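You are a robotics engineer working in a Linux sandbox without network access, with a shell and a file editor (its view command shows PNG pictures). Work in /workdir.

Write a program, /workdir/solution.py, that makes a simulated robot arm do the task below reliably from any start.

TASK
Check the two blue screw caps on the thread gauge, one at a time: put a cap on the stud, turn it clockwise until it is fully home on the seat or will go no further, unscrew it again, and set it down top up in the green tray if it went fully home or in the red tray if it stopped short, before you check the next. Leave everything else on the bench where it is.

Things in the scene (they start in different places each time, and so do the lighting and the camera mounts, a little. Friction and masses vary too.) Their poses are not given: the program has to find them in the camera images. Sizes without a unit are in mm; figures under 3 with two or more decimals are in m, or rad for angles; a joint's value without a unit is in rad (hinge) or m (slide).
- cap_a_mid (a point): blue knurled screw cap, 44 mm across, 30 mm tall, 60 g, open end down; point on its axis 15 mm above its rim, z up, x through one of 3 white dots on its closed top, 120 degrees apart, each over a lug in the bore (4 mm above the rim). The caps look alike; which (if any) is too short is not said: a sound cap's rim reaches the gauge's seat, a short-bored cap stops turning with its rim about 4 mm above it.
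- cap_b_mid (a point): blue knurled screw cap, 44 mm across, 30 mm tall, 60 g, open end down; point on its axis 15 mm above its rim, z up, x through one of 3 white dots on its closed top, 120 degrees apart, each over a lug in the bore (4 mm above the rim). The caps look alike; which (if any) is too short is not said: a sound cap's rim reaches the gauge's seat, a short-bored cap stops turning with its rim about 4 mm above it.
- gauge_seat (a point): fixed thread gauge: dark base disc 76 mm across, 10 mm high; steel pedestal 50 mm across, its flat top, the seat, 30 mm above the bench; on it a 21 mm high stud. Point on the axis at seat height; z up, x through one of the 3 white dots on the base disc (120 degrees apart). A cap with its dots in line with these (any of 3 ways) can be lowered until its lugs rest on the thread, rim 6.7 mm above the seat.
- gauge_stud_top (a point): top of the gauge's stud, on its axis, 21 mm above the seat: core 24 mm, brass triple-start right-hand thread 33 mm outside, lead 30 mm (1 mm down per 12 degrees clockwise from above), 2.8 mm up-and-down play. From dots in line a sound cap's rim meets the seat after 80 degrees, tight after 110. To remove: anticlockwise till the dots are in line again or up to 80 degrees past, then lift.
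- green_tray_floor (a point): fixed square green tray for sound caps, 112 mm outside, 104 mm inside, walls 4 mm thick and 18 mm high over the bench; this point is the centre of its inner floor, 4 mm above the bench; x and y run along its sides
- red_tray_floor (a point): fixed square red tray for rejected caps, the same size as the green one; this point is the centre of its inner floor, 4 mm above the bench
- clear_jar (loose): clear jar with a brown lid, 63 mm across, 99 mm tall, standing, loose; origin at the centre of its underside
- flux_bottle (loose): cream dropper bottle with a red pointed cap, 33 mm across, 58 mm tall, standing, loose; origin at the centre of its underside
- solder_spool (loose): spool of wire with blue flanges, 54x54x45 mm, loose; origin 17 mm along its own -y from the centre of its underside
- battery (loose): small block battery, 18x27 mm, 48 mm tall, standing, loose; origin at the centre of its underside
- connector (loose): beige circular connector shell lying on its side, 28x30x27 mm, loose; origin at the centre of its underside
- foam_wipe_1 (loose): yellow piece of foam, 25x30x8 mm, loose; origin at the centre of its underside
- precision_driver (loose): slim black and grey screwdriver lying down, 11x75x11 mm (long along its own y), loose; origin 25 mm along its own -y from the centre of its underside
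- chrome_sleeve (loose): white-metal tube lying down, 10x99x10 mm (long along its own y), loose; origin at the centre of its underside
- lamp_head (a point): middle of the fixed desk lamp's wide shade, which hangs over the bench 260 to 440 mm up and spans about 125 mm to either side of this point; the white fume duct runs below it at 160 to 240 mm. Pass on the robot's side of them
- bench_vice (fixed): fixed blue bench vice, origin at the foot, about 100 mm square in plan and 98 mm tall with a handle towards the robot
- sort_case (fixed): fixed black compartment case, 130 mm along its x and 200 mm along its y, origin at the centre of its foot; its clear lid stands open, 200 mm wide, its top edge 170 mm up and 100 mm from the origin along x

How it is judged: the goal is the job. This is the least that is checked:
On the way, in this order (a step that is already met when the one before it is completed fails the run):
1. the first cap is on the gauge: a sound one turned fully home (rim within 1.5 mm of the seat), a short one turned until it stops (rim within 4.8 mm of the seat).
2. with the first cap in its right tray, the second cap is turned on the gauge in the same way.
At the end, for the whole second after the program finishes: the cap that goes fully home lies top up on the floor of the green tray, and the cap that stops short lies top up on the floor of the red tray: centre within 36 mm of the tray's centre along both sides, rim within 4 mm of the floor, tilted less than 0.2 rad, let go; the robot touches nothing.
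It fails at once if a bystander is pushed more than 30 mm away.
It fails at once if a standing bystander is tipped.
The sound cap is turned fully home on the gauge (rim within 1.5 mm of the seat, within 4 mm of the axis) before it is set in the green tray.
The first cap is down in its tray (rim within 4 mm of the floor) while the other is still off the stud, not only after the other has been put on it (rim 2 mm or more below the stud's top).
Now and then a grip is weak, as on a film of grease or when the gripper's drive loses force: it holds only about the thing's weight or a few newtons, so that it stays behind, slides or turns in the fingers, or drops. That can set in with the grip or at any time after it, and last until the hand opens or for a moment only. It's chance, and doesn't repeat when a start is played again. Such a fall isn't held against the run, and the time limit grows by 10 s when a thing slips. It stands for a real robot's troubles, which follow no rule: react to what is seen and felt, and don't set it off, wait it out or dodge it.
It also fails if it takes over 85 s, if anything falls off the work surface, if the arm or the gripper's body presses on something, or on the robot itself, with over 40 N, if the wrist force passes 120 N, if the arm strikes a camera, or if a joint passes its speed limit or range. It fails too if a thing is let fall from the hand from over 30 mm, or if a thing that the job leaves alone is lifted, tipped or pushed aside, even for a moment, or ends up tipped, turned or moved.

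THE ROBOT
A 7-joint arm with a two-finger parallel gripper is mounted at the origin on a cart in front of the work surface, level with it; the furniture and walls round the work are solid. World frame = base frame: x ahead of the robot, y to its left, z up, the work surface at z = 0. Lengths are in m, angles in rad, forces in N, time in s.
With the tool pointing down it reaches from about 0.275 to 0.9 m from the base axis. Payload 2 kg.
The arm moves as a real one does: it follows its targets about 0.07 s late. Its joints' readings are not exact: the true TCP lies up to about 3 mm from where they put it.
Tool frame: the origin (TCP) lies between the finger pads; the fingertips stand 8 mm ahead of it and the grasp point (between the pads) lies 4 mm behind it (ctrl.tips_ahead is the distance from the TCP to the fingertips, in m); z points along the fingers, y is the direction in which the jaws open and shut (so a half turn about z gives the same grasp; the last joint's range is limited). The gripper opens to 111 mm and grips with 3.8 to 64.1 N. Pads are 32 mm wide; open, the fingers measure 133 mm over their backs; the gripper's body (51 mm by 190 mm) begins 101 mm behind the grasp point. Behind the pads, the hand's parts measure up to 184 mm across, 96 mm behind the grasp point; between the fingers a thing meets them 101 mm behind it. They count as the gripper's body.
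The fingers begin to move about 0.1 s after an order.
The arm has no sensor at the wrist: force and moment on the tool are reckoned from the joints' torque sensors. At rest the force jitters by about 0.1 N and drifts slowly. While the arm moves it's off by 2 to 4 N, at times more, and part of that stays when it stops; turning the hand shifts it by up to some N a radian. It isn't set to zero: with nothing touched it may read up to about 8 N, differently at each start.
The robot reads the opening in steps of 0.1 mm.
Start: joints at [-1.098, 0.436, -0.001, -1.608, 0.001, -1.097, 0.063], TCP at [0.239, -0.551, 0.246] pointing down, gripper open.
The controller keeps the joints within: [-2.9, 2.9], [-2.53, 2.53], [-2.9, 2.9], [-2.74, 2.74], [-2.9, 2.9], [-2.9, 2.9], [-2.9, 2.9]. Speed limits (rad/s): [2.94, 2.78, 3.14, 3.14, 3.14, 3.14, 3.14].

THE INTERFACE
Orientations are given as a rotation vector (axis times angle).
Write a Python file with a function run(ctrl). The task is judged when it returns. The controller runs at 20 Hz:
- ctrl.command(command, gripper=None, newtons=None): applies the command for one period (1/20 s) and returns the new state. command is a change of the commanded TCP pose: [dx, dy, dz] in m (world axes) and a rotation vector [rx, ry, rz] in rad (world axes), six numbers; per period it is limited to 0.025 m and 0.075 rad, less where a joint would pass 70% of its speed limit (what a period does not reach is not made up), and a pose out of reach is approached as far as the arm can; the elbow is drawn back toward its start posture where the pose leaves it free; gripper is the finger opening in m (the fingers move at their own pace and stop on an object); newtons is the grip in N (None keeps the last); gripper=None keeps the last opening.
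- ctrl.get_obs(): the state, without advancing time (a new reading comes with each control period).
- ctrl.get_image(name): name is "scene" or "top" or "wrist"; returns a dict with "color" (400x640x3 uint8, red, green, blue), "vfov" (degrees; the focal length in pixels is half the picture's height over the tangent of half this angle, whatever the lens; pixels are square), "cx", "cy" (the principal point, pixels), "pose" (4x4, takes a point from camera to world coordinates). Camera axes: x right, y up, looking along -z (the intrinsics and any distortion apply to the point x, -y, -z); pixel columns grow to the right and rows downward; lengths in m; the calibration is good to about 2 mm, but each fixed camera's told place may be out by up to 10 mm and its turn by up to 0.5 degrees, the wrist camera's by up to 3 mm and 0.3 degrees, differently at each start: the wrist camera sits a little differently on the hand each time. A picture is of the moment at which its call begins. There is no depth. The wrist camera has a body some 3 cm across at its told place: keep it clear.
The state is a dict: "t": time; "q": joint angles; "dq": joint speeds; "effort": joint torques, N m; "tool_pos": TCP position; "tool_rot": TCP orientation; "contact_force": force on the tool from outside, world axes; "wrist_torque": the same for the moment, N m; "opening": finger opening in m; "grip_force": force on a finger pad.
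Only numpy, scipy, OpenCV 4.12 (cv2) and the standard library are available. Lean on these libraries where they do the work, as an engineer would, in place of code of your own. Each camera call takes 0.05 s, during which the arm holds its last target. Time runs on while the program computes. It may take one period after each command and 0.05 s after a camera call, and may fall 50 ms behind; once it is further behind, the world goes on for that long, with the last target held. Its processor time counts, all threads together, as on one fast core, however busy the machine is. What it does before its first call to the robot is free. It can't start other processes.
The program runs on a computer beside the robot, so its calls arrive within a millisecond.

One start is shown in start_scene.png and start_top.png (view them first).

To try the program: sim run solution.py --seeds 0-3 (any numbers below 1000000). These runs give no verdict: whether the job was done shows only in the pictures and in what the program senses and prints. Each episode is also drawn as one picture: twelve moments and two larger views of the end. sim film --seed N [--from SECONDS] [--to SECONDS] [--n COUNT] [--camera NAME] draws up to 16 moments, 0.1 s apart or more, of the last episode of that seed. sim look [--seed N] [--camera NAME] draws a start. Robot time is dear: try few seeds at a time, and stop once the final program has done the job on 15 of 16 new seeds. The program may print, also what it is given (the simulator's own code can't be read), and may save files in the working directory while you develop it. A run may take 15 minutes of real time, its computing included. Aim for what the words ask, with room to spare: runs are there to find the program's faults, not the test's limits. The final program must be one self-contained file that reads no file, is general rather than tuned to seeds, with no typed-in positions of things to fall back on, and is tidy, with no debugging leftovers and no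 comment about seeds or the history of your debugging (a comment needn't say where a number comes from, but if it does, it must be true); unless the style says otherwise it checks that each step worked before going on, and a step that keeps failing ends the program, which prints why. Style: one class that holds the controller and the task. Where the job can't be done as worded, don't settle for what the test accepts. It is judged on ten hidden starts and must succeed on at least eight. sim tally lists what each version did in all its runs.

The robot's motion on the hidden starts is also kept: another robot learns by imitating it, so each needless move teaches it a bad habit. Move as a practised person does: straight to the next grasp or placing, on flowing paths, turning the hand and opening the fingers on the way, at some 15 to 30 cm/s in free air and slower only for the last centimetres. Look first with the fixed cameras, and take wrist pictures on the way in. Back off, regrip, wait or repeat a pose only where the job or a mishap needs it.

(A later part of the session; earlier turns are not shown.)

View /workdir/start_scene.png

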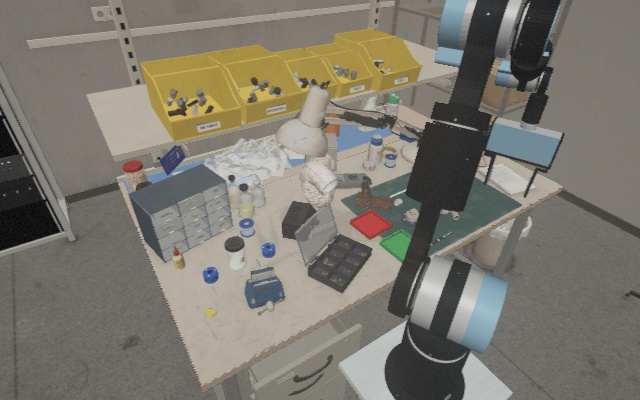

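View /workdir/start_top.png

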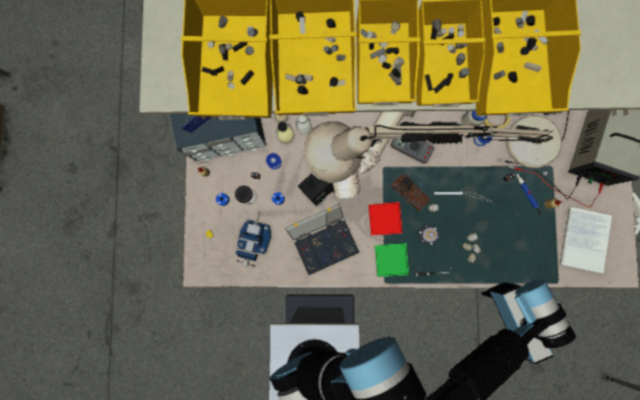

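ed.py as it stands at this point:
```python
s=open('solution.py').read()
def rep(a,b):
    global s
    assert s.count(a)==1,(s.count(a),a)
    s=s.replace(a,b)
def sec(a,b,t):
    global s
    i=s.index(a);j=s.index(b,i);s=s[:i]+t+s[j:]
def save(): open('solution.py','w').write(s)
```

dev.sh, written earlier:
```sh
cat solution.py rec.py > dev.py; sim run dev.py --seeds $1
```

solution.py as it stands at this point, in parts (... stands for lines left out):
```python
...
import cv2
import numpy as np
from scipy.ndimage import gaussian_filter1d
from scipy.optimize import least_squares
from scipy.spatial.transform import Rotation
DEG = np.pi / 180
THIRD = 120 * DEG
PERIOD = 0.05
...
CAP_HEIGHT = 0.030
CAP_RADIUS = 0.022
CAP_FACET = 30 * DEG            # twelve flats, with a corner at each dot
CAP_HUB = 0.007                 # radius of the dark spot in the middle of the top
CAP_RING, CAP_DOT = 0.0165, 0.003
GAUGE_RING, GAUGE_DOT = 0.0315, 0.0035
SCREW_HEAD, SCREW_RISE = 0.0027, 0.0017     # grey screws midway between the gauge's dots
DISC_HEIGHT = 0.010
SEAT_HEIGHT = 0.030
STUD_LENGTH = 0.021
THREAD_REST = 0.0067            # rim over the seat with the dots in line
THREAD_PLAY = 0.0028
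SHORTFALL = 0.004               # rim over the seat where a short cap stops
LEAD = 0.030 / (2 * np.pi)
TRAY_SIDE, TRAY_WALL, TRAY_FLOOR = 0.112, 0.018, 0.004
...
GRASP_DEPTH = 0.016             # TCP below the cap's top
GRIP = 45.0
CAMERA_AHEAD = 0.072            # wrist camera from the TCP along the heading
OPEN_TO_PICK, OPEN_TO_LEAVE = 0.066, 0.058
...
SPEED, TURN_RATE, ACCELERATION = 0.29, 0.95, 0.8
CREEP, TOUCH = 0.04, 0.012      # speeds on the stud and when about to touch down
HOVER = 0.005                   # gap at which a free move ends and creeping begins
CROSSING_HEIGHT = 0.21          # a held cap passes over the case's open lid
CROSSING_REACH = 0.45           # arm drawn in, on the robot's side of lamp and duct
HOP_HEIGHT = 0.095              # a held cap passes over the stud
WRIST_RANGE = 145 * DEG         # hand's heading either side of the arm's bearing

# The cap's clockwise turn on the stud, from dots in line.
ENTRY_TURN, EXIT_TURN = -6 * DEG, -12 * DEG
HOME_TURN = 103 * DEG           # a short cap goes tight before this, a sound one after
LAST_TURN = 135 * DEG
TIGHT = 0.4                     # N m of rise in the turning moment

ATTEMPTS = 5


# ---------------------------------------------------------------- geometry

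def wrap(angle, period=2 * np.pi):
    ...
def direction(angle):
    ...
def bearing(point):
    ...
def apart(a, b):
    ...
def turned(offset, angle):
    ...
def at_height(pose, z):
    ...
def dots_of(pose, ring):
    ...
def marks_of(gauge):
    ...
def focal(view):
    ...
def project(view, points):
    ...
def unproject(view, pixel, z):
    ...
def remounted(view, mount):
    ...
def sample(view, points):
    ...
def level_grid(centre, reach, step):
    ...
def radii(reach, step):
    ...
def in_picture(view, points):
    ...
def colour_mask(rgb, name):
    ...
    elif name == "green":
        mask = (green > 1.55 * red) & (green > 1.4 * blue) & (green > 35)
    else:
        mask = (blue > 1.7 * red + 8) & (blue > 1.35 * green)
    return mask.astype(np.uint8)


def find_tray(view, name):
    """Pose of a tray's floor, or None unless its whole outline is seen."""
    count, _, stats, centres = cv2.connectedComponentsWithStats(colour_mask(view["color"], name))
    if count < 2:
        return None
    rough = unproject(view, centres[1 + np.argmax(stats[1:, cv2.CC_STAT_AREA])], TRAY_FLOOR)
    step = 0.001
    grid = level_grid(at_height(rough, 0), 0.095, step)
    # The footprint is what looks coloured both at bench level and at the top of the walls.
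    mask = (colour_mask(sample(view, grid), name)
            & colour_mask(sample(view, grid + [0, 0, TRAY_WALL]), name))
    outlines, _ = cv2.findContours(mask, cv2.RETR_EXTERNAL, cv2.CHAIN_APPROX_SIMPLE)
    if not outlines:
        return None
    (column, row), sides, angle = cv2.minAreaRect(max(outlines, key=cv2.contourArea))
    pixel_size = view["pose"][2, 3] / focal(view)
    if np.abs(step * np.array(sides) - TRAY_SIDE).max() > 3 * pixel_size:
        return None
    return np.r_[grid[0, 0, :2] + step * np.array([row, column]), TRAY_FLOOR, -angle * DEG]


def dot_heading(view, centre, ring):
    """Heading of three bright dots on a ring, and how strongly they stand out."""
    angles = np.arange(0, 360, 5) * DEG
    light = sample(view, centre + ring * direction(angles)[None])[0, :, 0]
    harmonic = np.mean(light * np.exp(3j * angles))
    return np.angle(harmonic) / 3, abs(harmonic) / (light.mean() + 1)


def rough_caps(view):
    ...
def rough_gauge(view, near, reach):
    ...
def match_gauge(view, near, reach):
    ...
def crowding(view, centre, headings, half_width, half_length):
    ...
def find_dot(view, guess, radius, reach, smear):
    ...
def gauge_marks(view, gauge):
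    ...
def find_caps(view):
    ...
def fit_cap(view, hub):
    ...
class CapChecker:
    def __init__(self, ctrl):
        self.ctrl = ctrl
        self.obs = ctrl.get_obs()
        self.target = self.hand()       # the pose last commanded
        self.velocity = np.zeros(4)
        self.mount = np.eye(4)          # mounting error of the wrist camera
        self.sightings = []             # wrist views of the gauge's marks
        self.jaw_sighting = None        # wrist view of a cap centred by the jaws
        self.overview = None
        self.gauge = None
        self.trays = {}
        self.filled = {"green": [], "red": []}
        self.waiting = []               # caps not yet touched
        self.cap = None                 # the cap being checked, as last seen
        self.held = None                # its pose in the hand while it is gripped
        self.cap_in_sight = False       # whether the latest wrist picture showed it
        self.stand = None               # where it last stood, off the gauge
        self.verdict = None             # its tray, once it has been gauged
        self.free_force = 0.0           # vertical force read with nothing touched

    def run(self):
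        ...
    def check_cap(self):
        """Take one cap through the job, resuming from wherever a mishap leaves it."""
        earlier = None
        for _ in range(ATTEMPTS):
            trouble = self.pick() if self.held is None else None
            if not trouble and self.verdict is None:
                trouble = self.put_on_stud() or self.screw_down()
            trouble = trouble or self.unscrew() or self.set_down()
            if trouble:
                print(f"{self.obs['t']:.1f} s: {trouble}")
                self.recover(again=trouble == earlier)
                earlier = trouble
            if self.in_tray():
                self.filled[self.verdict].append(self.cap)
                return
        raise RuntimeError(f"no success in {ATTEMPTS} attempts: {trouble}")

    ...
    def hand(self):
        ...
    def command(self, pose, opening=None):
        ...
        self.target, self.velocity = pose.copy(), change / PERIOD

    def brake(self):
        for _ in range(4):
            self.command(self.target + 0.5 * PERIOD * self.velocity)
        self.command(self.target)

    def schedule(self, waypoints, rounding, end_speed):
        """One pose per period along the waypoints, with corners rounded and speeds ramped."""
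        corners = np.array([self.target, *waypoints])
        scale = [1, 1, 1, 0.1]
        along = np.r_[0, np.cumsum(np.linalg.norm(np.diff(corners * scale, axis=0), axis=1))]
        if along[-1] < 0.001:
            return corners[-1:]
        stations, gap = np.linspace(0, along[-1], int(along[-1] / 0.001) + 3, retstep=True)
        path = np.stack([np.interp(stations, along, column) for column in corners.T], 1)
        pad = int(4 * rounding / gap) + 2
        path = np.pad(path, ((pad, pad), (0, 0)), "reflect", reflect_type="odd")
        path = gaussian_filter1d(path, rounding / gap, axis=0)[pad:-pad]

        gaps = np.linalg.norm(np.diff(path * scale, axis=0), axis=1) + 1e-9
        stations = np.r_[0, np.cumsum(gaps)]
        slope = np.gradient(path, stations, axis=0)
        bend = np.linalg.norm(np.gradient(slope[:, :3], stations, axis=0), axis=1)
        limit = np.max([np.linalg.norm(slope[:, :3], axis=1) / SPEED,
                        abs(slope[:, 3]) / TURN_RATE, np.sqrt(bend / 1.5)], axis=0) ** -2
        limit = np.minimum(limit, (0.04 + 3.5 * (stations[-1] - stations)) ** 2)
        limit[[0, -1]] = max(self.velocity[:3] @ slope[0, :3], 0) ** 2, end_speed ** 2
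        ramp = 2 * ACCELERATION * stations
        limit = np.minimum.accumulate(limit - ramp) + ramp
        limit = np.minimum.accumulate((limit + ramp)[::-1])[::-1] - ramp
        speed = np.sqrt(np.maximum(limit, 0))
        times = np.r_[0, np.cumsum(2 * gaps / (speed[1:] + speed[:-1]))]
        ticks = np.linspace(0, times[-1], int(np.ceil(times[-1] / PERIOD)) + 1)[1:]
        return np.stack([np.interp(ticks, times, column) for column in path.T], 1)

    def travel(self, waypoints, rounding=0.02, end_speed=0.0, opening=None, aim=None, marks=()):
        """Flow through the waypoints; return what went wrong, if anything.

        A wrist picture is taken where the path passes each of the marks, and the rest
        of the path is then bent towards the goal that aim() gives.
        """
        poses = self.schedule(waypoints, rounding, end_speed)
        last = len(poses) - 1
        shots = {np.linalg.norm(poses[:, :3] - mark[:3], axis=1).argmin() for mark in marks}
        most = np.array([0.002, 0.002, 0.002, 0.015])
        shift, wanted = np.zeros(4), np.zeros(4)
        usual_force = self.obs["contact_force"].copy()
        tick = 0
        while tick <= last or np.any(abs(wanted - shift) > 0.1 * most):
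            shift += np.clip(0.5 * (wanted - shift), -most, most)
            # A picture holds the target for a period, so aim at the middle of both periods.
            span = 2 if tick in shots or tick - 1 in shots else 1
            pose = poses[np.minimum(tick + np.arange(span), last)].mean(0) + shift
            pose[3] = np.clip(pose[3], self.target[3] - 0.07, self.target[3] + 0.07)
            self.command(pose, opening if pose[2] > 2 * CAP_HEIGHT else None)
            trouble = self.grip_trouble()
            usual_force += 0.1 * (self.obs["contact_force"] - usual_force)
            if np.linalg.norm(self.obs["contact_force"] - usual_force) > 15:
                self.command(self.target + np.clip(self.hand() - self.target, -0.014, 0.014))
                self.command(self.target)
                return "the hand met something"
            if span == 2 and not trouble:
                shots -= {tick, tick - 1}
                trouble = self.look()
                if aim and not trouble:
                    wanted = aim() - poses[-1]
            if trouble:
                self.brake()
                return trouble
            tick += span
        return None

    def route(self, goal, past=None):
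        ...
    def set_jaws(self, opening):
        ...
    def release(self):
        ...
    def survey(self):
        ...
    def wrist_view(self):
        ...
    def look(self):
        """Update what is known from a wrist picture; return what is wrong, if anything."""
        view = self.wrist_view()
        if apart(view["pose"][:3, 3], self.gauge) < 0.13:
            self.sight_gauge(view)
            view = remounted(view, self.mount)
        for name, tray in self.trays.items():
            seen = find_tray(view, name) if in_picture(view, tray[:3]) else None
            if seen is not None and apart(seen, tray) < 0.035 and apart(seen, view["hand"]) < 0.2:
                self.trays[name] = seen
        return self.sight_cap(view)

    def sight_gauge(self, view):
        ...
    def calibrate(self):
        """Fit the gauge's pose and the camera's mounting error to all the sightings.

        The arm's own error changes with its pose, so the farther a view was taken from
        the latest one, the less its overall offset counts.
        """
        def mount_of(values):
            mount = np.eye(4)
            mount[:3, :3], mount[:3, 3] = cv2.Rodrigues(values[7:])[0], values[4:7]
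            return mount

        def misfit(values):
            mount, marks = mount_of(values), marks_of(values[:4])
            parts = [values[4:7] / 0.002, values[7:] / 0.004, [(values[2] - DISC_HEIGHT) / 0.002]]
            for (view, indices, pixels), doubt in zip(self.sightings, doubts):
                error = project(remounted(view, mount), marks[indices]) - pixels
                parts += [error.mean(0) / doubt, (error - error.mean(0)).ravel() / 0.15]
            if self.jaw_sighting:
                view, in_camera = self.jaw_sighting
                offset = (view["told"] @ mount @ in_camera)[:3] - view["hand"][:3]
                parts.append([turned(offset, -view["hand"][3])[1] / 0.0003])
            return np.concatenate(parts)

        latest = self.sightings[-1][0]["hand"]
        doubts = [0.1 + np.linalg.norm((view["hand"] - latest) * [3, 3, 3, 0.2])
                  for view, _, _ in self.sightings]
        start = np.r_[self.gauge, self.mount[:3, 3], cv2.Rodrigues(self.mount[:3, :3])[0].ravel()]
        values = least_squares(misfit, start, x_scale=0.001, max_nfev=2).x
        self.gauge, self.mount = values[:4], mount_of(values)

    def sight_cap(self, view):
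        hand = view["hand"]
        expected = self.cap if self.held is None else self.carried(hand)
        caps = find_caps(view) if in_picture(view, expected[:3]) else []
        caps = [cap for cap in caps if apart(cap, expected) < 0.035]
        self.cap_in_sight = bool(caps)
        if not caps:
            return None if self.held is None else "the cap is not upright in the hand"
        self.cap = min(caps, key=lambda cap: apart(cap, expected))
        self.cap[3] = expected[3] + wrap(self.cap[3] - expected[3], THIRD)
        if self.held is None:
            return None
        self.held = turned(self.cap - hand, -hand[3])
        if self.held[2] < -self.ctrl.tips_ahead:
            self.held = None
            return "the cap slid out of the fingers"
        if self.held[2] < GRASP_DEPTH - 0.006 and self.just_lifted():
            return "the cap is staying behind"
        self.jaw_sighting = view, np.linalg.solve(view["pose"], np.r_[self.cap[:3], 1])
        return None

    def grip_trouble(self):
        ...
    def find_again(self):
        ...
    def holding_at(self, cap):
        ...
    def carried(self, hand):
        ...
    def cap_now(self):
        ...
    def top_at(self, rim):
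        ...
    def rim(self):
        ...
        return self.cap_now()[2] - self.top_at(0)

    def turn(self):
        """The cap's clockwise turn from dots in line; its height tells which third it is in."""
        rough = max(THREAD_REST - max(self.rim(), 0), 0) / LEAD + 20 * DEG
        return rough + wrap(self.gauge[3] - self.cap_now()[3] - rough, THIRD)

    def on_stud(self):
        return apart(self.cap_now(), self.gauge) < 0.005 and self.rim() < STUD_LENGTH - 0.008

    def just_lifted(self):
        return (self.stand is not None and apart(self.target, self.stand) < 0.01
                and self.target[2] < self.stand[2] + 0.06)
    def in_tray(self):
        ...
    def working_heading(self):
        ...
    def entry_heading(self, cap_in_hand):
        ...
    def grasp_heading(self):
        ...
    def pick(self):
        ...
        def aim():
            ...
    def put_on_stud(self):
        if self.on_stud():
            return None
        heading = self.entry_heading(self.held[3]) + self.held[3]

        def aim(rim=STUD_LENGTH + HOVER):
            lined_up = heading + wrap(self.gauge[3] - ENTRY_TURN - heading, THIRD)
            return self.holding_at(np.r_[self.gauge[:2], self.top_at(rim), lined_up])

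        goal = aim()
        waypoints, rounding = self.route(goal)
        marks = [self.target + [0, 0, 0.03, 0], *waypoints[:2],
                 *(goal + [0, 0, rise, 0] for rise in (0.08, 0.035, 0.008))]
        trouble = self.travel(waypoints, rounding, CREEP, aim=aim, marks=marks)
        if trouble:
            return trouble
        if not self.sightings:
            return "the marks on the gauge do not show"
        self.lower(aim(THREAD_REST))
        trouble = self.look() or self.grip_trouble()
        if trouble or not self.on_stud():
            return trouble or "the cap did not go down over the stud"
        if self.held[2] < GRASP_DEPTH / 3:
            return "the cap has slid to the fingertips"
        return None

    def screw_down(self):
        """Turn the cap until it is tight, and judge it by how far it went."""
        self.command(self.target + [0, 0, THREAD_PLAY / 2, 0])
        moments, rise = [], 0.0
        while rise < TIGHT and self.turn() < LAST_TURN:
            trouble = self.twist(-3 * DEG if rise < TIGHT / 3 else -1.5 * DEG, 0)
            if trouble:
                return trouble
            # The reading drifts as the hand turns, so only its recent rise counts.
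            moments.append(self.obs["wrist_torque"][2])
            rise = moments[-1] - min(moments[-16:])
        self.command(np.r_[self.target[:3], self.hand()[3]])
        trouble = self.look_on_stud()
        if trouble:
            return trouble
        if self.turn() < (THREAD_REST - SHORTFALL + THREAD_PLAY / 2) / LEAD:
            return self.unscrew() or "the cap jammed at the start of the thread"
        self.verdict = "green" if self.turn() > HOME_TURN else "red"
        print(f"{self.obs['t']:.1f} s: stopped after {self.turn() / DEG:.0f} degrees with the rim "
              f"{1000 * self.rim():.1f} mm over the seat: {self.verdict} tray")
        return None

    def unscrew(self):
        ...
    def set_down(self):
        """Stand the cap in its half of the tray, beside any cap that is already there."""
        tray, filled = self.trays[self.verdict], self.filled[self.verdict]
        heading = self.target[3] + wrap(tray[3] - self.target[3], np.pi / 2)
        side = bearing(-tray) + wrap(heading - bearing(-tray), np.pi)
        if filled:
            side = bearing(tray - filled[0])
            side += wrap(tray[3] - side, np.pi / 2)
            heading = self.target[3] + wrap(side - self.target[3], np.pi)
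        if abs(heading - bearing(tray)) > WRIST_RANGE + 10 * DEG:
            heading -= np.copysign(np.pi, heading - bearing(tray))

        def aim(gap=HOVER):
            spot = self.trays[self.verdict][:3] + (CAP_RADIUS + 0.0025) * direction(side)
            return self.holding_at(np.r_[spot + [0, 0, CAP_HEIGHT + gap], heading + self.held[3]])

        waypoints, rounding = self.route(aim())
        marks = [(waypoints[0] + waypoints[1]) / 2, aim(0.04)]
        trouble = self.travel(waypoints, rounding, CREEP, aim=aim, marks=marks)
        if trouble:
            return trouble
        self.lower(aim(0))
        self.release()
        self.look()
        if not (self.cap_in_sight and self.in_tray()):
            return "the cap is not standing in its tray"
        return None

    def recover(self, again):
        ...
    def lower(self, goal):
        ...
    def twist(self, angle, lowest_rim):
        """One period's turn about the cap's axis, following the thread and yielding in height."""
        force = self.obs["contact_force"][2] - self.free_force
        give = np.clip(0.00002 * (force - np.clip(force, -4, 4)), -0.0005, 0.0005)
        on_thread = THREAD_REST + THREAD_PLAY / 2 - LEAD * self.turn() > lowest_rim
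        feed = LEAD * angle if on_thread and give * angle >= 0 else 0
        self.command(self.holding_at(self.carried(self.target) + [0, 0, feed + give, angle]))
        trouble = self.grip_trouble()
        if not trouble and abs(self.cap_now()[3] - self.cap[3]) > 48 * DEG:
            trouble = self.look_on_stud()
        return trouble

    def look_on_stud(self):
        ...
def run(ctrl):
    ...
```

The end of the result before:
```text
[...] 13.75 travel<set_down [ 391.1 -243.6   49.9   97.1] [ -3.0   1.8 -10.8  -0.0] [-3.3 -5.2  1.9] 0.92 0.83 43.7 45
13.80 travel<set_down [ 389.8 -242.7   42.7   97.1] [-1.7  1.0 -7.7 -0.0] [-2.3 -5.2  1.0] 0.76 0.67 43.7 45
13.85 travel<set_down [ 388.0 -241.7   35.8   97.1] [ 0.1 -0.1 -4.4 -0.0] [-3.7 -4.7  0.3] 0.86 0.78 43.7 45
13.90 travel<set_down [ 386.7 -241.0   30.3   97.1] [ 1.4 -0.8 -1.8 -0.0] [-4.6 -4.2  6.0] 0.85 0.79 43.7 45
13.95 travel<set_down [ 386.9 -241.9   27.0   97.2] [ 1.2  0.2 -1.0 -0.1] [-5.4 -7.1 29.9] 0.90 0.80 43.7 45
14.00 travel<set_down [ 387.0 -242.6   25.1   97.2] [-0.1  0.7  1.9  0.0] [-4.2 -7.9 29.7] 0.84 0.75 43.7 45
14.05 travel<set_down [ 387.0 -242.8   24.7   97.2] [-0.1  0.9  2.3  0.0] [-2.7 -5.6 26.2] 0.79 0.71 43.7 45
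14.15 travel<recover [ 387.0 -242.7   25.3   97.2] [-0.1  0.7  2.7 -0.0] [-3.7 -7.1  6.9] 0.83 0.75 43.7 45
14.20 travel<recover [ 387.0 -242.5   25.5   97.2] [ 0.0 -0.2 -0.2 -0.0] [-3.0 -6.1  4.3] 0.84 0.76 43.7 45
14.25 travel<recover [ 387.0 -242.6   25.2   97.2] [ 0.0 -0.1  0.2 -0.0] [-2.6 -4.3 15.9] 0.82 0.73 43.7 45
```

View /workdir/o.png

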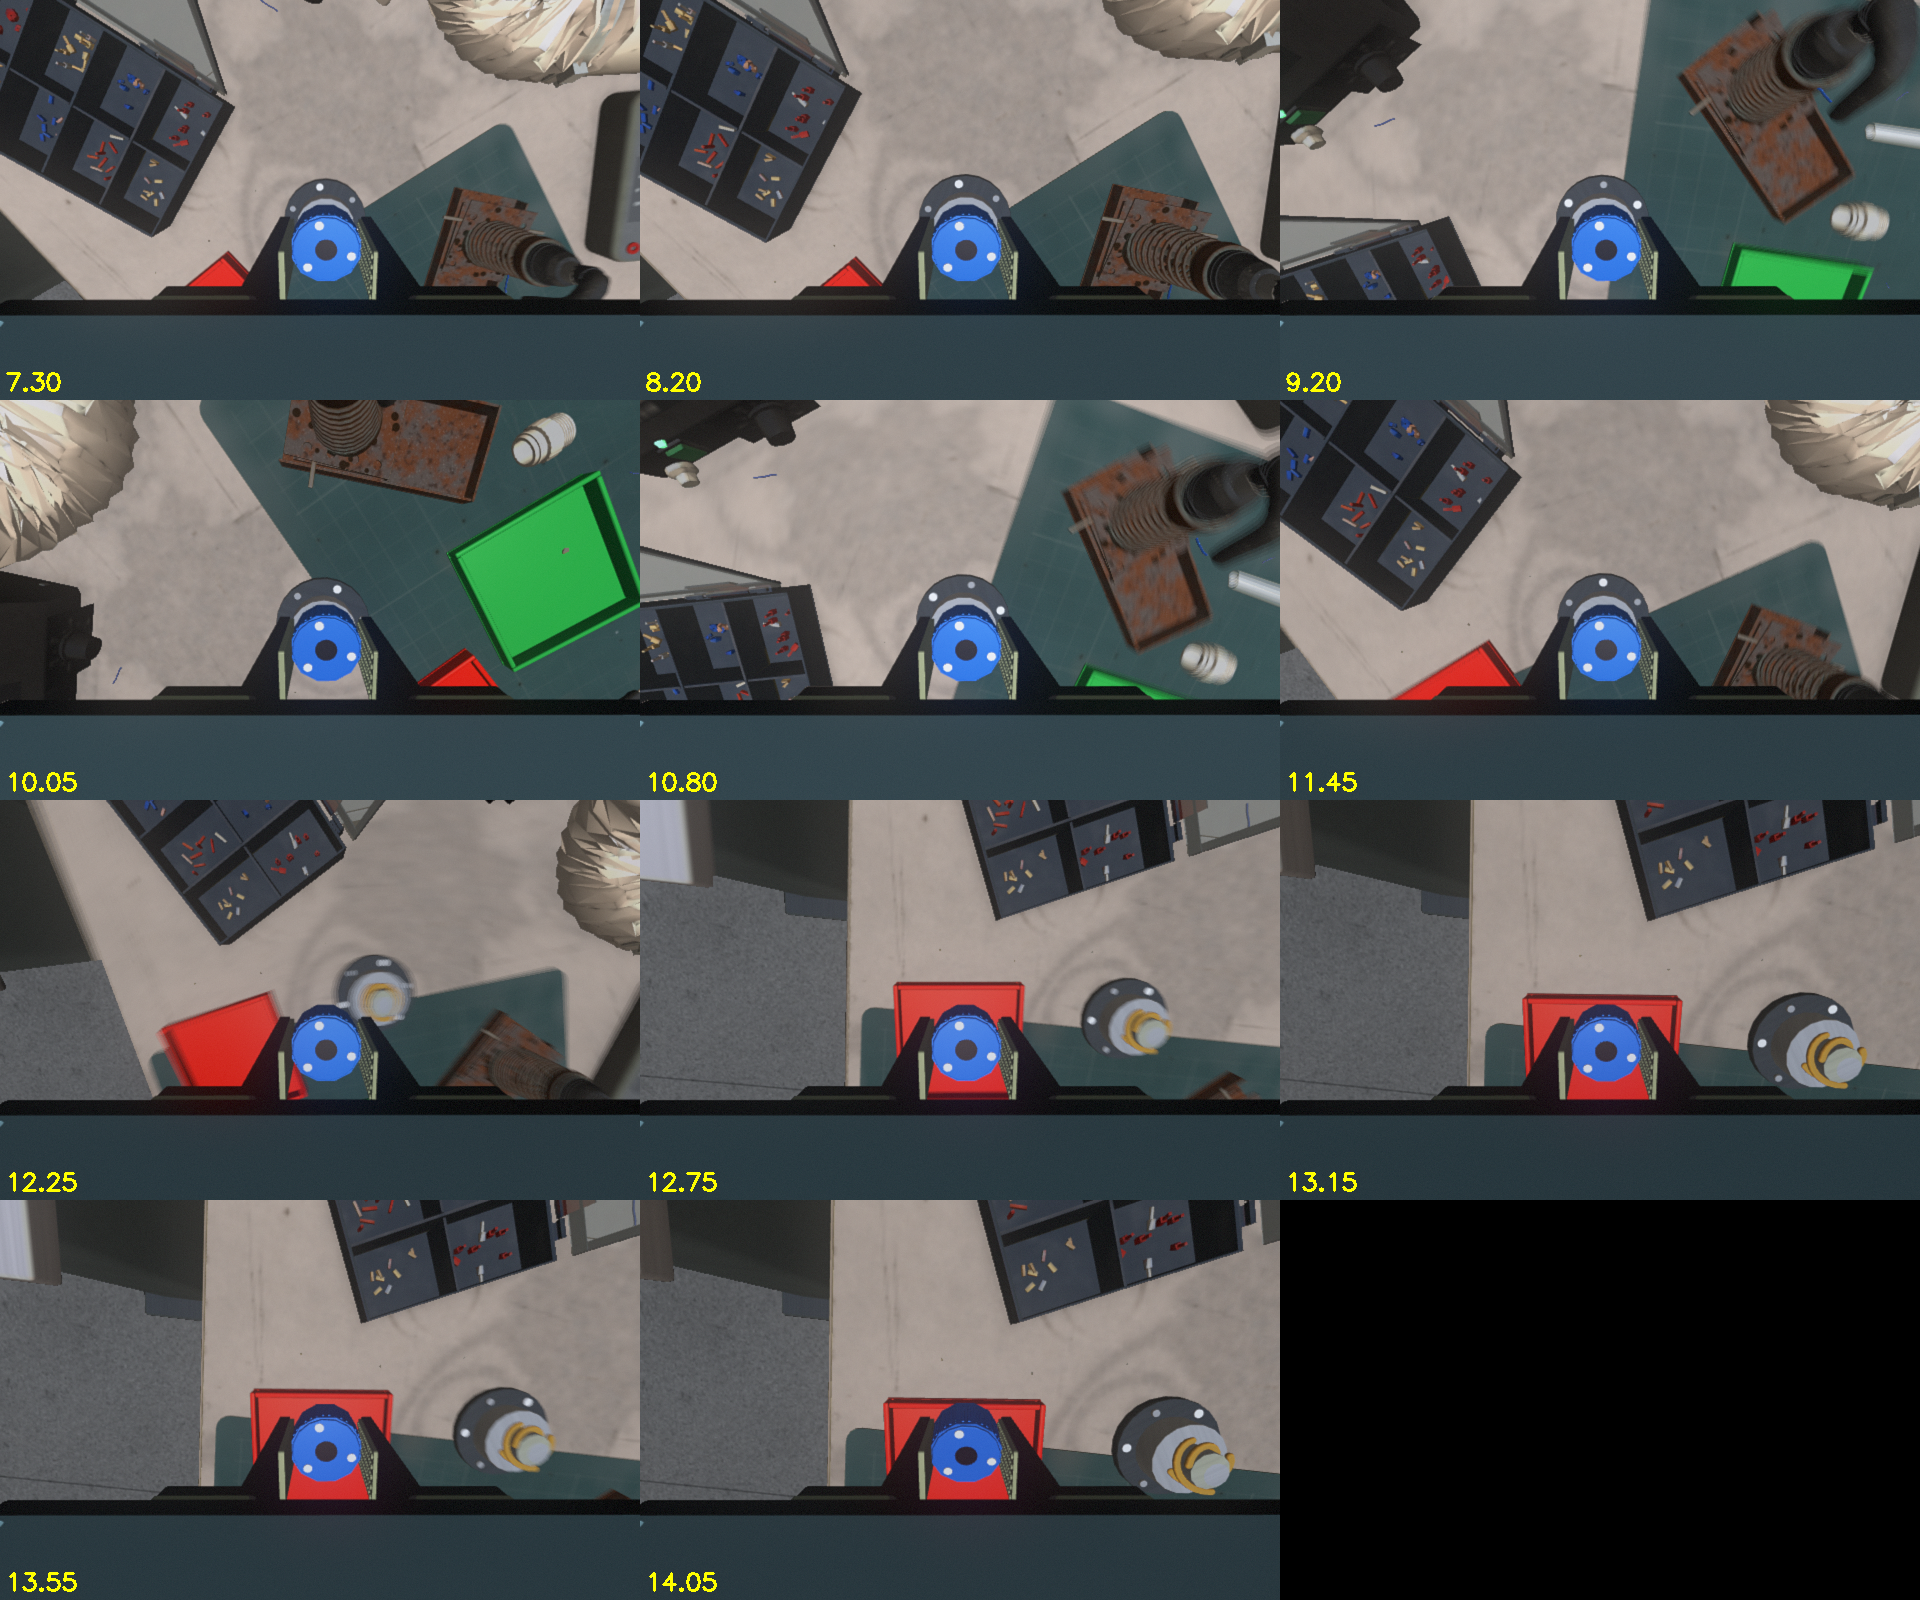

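```bash
cd /workdir; cat > tq.py <<'E'
import pickle,sys,numpy as np,itertools
np.set_printoptions(linewidth=250)
for n in sys.argv[1:]:
    L,I=pickle.load(open(f'd/{n}.pkl','rb'))
    for k,g in itertools.groupby(L,key=lambda l:l[3]):
        if k=='twist<screw_down':
            g=list(g);m=np.array([l[2]['wrist_torque'][2] for l in g]);f=np.array([l[2]['contact_force'][2] for l in g]);print(n,'M',((m-m[0])*100).astype(int));print('       F',(f-f[0]).astype(int))
E
python3 tq.py r62563 r61779 r90373 r16145 r13930
python3 - <<'E'
from ed import *
sec('    # The footprint is what','    outlines, _ =','    mask = tray_footprint(view, name, grid)\n')
rep('def find_tray(','''def tray_footprint(view, name, grid):
    """The points of the bench that look tray-coloured both there and at the height of the walls."""
    return (colour_mask(sample(view, grid), name)
            & colour_mask(sample(view, grid + [0, 0, TRAY_WALL]), name))


def find_tray(''')
rep('def dot_heading','''def centre_tray(view, name, tray):
    """A tray's pose refined from the three walls that show when the hand is over it."""
    step = 0.001
    grid = level_grid(at_height(tray, 0), 0.085, step)
    mask = cv2.morphologyEx(tray_footprint(view, name, grid), cv2.MORPH_OPEN, np.ones((3, 3)))
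    ahead = view["hand"][3] + wrap(tray[3] - view["hand"][3], np.pi / 2)
    axes = direction(ahead + np.array([0, np.pi / 2]))
    x, y = axes @ grid[mask > 0].T
    if len(x) < 500 or abs(np.ptp(y) - TRAY_SIDE) > 0.006:
        return tray
    centre = np.array([x.max() - TRAY_SIDE / 2, (y.max() + y.min()) / 2]) @ axes
    return np.r_[centre[:2], tray[2:]]


def dot_heading''')
sec('            seen = find_tray(view, name) if','        return self.sight_cap','''            if apart(view["hand"], tray) < 0.05 and view["hand"][2] < 1.2 * HOP_HEIGHT:
                self.trays[name] = centre_tray(view, name, tray)
''')
rep('''            self.sight_gauge(view)
''','''            before = self.gauge
            self.sight_gauge(view)
            # The top camera misplaces the trays just as it does the gauge beside them.
            for tray in self.trays.values():
                tray[:2] += (self.gauge - before)[:2]
''')
rep('self.gauge) < 0.13:','self.gauge) < 0.11:')
sec('                self.command(self.target + np.clip(self.hand()','                return "the hand met','                self.back_off(self.velocity)\n')
rep('    def schedule','''    def back_off(self, velocity):
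        """Unload a contact that was met at the given velocity."""
        away = -0.004 * np.r_[velocity[:3], 0] / (np.linalg.norm(velocity[:3]) + 1e-9)
        goal = self.hand() + away
        for _ in range(4):
            self.command(self.target + np.clip(goal - self.target, -0.014, 0.014))

    def schedule''')
rep('''        if trouble or not self.on_stud():
            return trouble or "the cap did not go down over the stud"
''','''        if trouble:
            return trouble
        if not self.on_stud():
            self.back_off(np.array([0, 0, -CREEP]))
            return "the cap did not go down over the stud"
''')
rep('''        self.held = turned(self.cap - hand, -hand[3])
''','''        before, self.held = self.held, turned(self.cap - hand, -hand[3])
''')
rep('self.held[2] < GRASP_DEPTH - 0.006 and','self.held[2] < before[2] - 0.005 and')
rep('''        def aim(gap=HOVER):
            spot = self.trays[self.verdict][:3] + (CAP_RADIUS + 0.0025) * direction(side)
            return self.holding_at(np.r_[spot + [0, 0, CAP_HEIGHT + gap], heading + self.held[3]])
''','''        aside = CAP_RADIUS + 0.0025 if filled or self.waiting else 0

        def aim(gap=HOVER):
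            self.stand = self.trays[self.verdict][:3] + aside * direction(side) + [0, 0, CAP_HEIGHT]
            return self.holding_at(np.r_[self.stand + [0, 0, gap], heading + self.held[3]])
''')
rep('bearing(tray))\n\n        aside','bearing(tray))\n        aside')
rep('"""Stand the cap in its half of the tray, beside any cap that is already there."""','"""Stand the cap in its tray, to one side if it may have to share it."""')
rep('[(waypoints[0] + waypoints[1]) / 2, aim(0.04)]','[aim(0.062), aim(0.032)]')
rep('# where it last stood, off the gauge','# where it can be stood up to be gripped afresh')
sec('        moments, rise = [], 0.0','        print(f"{self.obs[\'t\']:.1f} s: stopped','''        moments, rise = [], 0.0
        while rise < (TIGHT if self.wedged() else JAMMED) and self.turn() < LAST_TURN:
            trouble = self.twist(-1.5 * DEG if self.wedged() or rise > TIGHT else -3 * DEG, 0)
            if trouble:
                return trouble
            # The reading drifts as the hand turns, so only its recent rise counts.
            moments.append(self.obs["wrist_torque"][2])
            rise = moments[-1] - min(moments[-16:])
        self.command(np.r_[self.target[:3], self.hand()[3]])
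        trouble = self.look_on_stud()
        if trouble:
            return trouble
        if self.turn() > HOME_TURN and self.rim() < 2 / 3 * SHORTFALL:
            self.verdict = "green"
        elif SHORT_TURN < self.turn() < HOME_TURN and self.rim() > SHORTFALL / 3:
            self.verdict = "red"
        else:
            return "the cap stopped where neither a sound nor a short one should"
''')
rep('HOME_TURN = 103 * DEG           # a short cap goes tight before this, a sound one after\nLAST_TURN = 135 * DEG\nTIGHT = 0.4                     # N m of rise in the turning moment','SHORT_TURN = 55 * DEG           # no cap goes tight before this\nHOME_TURN = 103 * DEG           # a short cap goes tight before this, a sound one after\nLAST_TURN = 125 * DEG\nTIGHT, JAMMED = 0.4, 1.0        # rise in the turning moment, N m')
rep('    def on_stud','''    def wedged(self):
        """Whether the cap has turned on without sinking until the thread's play is used up."""
        return self.rim() + LEAD * self.turn() > THREAD_REST + THREAD_PLAY

    def on_stud''')
rep('''        self.command(self.holding_at(self.carried(self.target) + [0, 0, feed + give, angle]))''','''        cap = self.carried(self.target)
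        centring = np.clip(0.2 * (self.gauge - cap)[:2], -0.0002, 0.0002)
        self.command(self.holding_at(cap + np.r_[centring, feed + give, angle]))''')
rep("about the cap's axis, following","about the stud, following")
rep('max_nfev=2','method="lm", max_nfev=25')
save()
E
sh dev.sh 15,4,5,6
```

```text
r62563 M [  0  -1  -7 -12 -12 -17 -14  -9 -19 -30 -25 -25 -31 -41 -33 -41 -49 -55 -50 -45 -51 -52 -57 -51 -46 -45 -45 -39 -40 -32 -26 -28  -6]
       F [ 0 -1 -1 -1 -1 -1 -1 -2 -2 -1 -1 -1 -2 -1 -1 -1 -1 -1  6  1  0  4  7  6  4  3  1  3  7 10  7  3  1]
r61779 M [ 0 -2 -5 -4 -5 -3 -5 -7 -5 -6 -7 -5 -6 -5 -6 -5 -5 -5 -2 -2 -1 -5 -5 -7 -6 -7 -4 -6 -6 -2 -2 -1 -2  0  2  0  0  1  0  3  4 11 18 25 30 31 39]
       F [0 0 0 0 1 0 0 0 0 1 1 0 0 1 1 1 0 1 1 0 0 1 0 0 0 0 0 0 1 0 0 0 0 3 7 5 2 3 4 4 4 3 4 6 4 5 8]
r61779 M [ 0 -1 -5 -4 -8 -5 -5 -7 -6 -1 -3 -5 -2  0 -1 -4 -4 -3  0  0  0  0  0  0 -1  2 12 20 21 28 29 29 35 35 68]
       F [ 0  0  0  0  0  0  0  0  0  0 -1  0  0  0  0  0  0  4  7  1  0  4  6  6  5  6  5  6  9  7  6  6  5  3  1]
r90373 M [ 0 -4 -1  0 -2  0  4  7  4  8  7 10  8 11  9  8  8  6  5  3  3  2  5  4  6  7  5  1  1  2  2  3  4  2  0 -6 -5 -7 -6 -9 -9 -5 -3  4 14 22 30]
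       F [ 0 -1 -1 -1  0 -1 -1 -1 -1 -1 -1 -1 -1 -1 -1  0 -1 -1  0  0  0  0  0  0  0  0  0 -1 -1  0  0  0  0  0  5  5  7  0  0  0  2  4  4  4  3  5  9]
r90373 M [ 0  2  0  4  3  2  2  7  8  9  7  3  4  4  4  3  2  6  8  3  3  6  8 10 12 17 17 28 29 30 36 37 40 42 50]
       F [ 0 -1 -1 -1 -1 -2 -1 -1 -1 -2 -2 -2 -3 -3 -2 -2  1  3  7  0  0  3  6  6  5  5  6  8  6  2  0  0  2  3  3]
r16145 M [  0  -1   0  -3  -6  -1   0  -6 -11 -10 -10 -10 -16 -19 -15 -15 -14 -16 -18 -19 -19 -19 -20 -17 -25 -34 -33 -36 -34 -32 -26 -27 -23 -17 -19 -21 -21 -22 -22 -28 -23 -27 -26 -22 -17 -17   3   2   7  17]
       F [ 0  0  0  0 -1 -1 -1  0  0 -1 -1 -1 -1  0  0  0 -1  0 -1 -1 -1  0  0  0  0  0 -1 -1 -1 -2 -1 -1  0  2 10  9  8  5  2  0 -1 -1 -2 -2 -4 -3  5 -1  1  0]
r16145 M [  0  -5  -3  -7  -8  -6 -12  -9 -12  -4 -14 -12 -11 -10 -12 -20 -26 -26 -19 -23 -29 -23 -27 -31 -30 -28 -16 -17 -12 -14  -8 -16  -3   3  17]
       F [ 0  0  0  0  0 -1 -1  0  0  0  0  0  0  0  0  0  0 -1  9  3  0  5  9  8  5  4  5  8 11  7  2  0  3  4  6]
r13930 M [ 0 -1  3 -1 -5 -4 -7 -7 -4 -2 -1  3  2  0 -2 -1 -5 -8 -3 -1 -6 -5 -5 -8 -7 -1 -3 -1 -5 -3  0  0  4  0  6  8 10  8  6  7 10  7 10 12 10 10 17 15 20 25 33 39 46 51]
       F [ 0 -1 -1 -1 -2 -2 -1 -1 -2 -1 -1 -1 -2 -1 -1 -1 -1 -1 -2 -1 -1  0 -1 -1 -1  0  0  0 -1 -1 -2 -2 -1 -1 -2  3  2  0 -1 -1 -1 -1  0  0 -1 -1 -3 -6 -4  0 -3 -6 -8 -6]
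r13930 M [  0  -6  -8  -3  -3  -6  -5 -11 -14 -12 -16 -15 -12 -12 -10 -12  -7  -7  -6  -8 -12 -14 -16 -18 -12 -10  -1   5   8  11  26]
       F [ 0 -2 -3 -2 -3 -2 -2 -2 -3 -3 -3 -2 -2 -2 -3 -4 -3 -4  5  1 -2  3  7  7  4  2  0  2  9  6  0]
seed 15: ran (33.85 s)
  peaks (forces smoothed over 0.04 s; joint_speed as a share of its limit): {'wrist_N': 28.51, 'joint_speed': 0.38}
  printed:
      # pick 4.2 hand [630.7 127.6  14.9  45.6] held [ 0.1  3.4 17.2 15. ] rim -27.9 off 365.1 mnt [0. 0. 0.] 0
      # put_on_stud 8.2 hand [ 536.  -236.9   51.1   56.9] held [-0.1 -0.  16.1 15.1] rim 6.4 off 1.2 mnt [ 2.8  0.2 -0.8] 3
    10.2 s: stopped after 85 degrees with the rim 3.8 mm over the seat: red tray
      # screw_down 10.2 hand [ 536.9 -235.2   48.1  -34.9] held [ 1.1 -0.1 16.5 15.2] rim 3.8 off 0.5 mnt [ 2.7  1.1 -0.6] 5
      # set_down 13.9 hand [ 387.5 -251.3   18.8   96.2] held None -2.2 24.0 30.9 195.1
      # pick 18.1 hand [571.7 348.   14.4  66.5] held [   0.9   -0.3   16.8 -105. ] rim -29.7 off 585.4 mnt [ 3.3  1.1 -0.7] 7
      # put_on_stud 18.7 hand [574.7 349.7  62.   66.5] held [   0.9   -0.3   16.8 -105. ] rim 17.9 off 585.4 mnt [ 3.3  1.1 -0.7] 7
    18.7 s: the grip is weak
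      # pick 20.4 hand [571.8 348.   14.   66.6] held [   0.6   -0.3   17.1 -105. ] rim -29.9 off 585.3 mnt [ 3.3  1.1 -0.7] 7
      # put_on_stud 24.9 hand [ 536.4 -236.2   50.6   57. ] held [   0.8   -0.3   17.4 -105. ] rim 7.2 off 0.2 mnt [ 3.4  1.6 -0.4] 10
    27.4 s: stopped after 125 degrees with the rim 0.3 mm over the seat: green tray
      # screw_down 27.4 hand [ 537.3 -235.    43.5  -74. ] held [   1.    -0.1   17.4 -105. ] rim 0.3 off 0.5 mnt [ 2.8  1.2 -0.4] 10
      # set_down 31.7 hand [ 471.8 -403.4   18.4   87.3] held None 0.5 -0.3 31.2 -15.2
    log r62563 weak [18.45, 18.5] gaps [19.95]
seed 4: ran (33.75 s)
  peaks (forces smoothed over 0.04 s; joint_speed as a share of its limit): {'wrist_N': 35.15, 'joint_speed': 0.38}
  printed:
      # pick 4.2 hand [597.8 127.3  14.9  59. ] held [ -0.2   0.6  13.2 -15. ] rim -31.7 off 560.7 mnt [ 0.  -0.   0.1] 1
      # put_on_stud 8.8 hand [ 480.9 -425.    51.1   21.8] held [  1.7  -0.   14.2 -15.1] rim 6.0 off 0.8 mnt [0.2 1.9 1.2] 5
    11.3 s: stopped after 125 degrees with the rim -0.3 mm over the seat: green tray
      # screw_down 11.3 hand [ 480.4 -424.7   44.2 -109.2] held [  0.3  -0.   14.5 -15.1] rim -0.3 off 0.6 mnt [0.4 0.6 1.2] 8
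      # set_down 15.9 hand [ 375.6 -251.7   18.3   -4.5] held None -24.6 2.3 28.8 -15.1
      # pick 20.1 hand [572.5 347.6  14.8  56.7] held [   0.9   -0.2   14.8 -105.1] rim -29.4 off 778.6 mnt [0.5 1.1 1.3] 10
      # put_on_stud 25.6 hand [ 479.7 -424.7   47.8   -8.4] held [   0.2    0.    17.5 -105.2] rim 6.1 off 0.4 mnt [-0.2  0.6  1.1] 10
    27.5 s: stopped after 89 degrees with the rim 3.7 mm over the seat: red tray
      # screw_down 27.5 hand [ 480.3 -424.4   41.8 -103.1] held [   0.7    0.    21.  -104.9] rim 3.7 off 0.4 mnt [-0.1  0.5  1.1] 10
      # set_down 31.6 hand [ 529.  -231.7   12.1    6. ] held None -0.4 -0.2 29.0 -14.9
    log r43192 weak [20.3, 20.35, 20.4, 20.45, 20.55, 20.6, 20.65, 20.7, 20.75, 20.8, 20.85, 20.9, 20.95, 21.0, 21.1, 21.15, 21.2, 21.25, 21.3, 21.35] gaps []
seed 5: ran (33.45 s)
  peaks (forces smoothed over 0.04 s; joint_speed as a share of its limit): {'wrist_N': 39.65, 'joint_speed': 0.38}
  printed:
      # pick 4.3 hand [636.6 147.6  14.9  35.2] held [ -0.2  -0.2  14.5 -15. ] rim -30.2 off 575.1 mnt [ 0.  -0.1  0.4] 1
      # put_on_stud 9.0 hand [ 464.4 -402.1   51.1   -4.1] held [  0.2  -0.   14.8 -15.1] rim 6.4 off 0.7 mnt [-0.6  0.4  0.5] 5
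    10.8 s: stopped after 86 degrees with the rim 3.5 mm over the seat: red tray
      # screw_down 10.8 hand [ 462.1 -403.2   48.1  -95.9] held [ -1.6  -0.   14.9 -15.1] rim 3.5 off 0.1 mnt [-0.4 -1.4  0.2] 7
      # set_down 14.8 hand [ 354.3 -265.7   18.2   -4.8] held None -24.4 2.2 29.0 -15.1
      # pick 19.1 hand [585.3 352.   14.8  67.2] held [   0.2    0.    14.9 -105.1] rim -29.8 off 764.0 mnt [-0.6 -0.8  0.3] 9
      # put_on_stud 24.4 hand [ 462.4 -401.7   50.8   85.8] held [   0.    -0.    14.9 -105.1] rim 6.1 off 0.6 mnt [ 0.3 -1.2  0.1] 10
    26.9 s: stopped after 127 degrees with the rim -0.6 mm over the seat: green tray
      # screw_down 26.9 hand [ 462.4 -401.4   43.9  -47.2] held [   0.1   -0.2   15.  -105.1] rim -0.6 off 0.2 mnt [-0.1 -1.4  0.2] 10
      # set_down 31.3 hand [ 539.  -235.1   18.2   81.6] held None -0.3 0.3 29.4 -15.0
    log r89640 weak [] gaps []
seed 6: ran (32.9 s)
  peaks (forces smoothed over 0.04 s; joint_speed as a share of its limit): {'wrist_N': 25.89, 'joint_speed': 0.38}
  printed:
      # pick 4.2 hand [627.4 143.1  15.8  61.9] held [ -0.1  -0.2  15.4 -45.1] rim -30.2 off 583.6 mnt [-0.   0.3 -1.3] 1
      # put_on_stud 8.9 hand [ 476.8 -425.1   52.    36.7] held [  2.1  -0.1  15.8 -45.2] rim 6.5 off 0.5 mnt [-0.4  2.6 -0.6] 5
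    11.8 s: stopped after 122 degrees with the rim -0.2 mm over the seat: green tray
      # screw_down 11.8 hand [ 477.3 -423.4   45.   -91.2] held [  1.1  -0.1  15.8 -45.3] rim -0.2 off 0.4 mnt [-0.6  1.4 -0.8] 8
      # set_down 16.1 hand [ 534.7 -225.3   19.8   87.6] held None 1.2 24.4 31.2 44.6
      # pick 20.4 hand [602.7 345.8  15.7  61.3] held [  0.8  -0.2  15.7 -75.1] rim -29.7 off 781.0 mnt [-0.4  2.  -0.7] 10
      # put_on_stud 25.6 hand [ 477.  -425.    52.    66.4] held [  0.9   0.1  15.7 -75. ] rim 6.8 off 0.3 mnt [-0.2  2.1 -0.6] 10
    27.2 s: stopped after 72 degrees with the rim 3.9 mm over the seat: red tray
      # screw_down 27.2 hand [ 476.1 -424.4   49.1  -11.8] held [  0.9  -0.3  15.9 -75.1] rim 3.9 off 0.8 mnt [-0.2  1.9 -0.7] 10
      # set_down 30.8 hand [ 399.6 -262.2   19.6   96.5] held None -0.1 -0.0 30.9 105.1
    log r50846 weak [] gaps []
seed 4 drawn, picture: /workdir/pics/film_20_4.png
seed 5 drawn, picture: /workdir/pics/film_20_5.png
seed 6 drawn, picture: /workdir/pics/film_20_6.png
seed 15 drawn, picture: /workdir/pics/film_20_15.png
4 run
```

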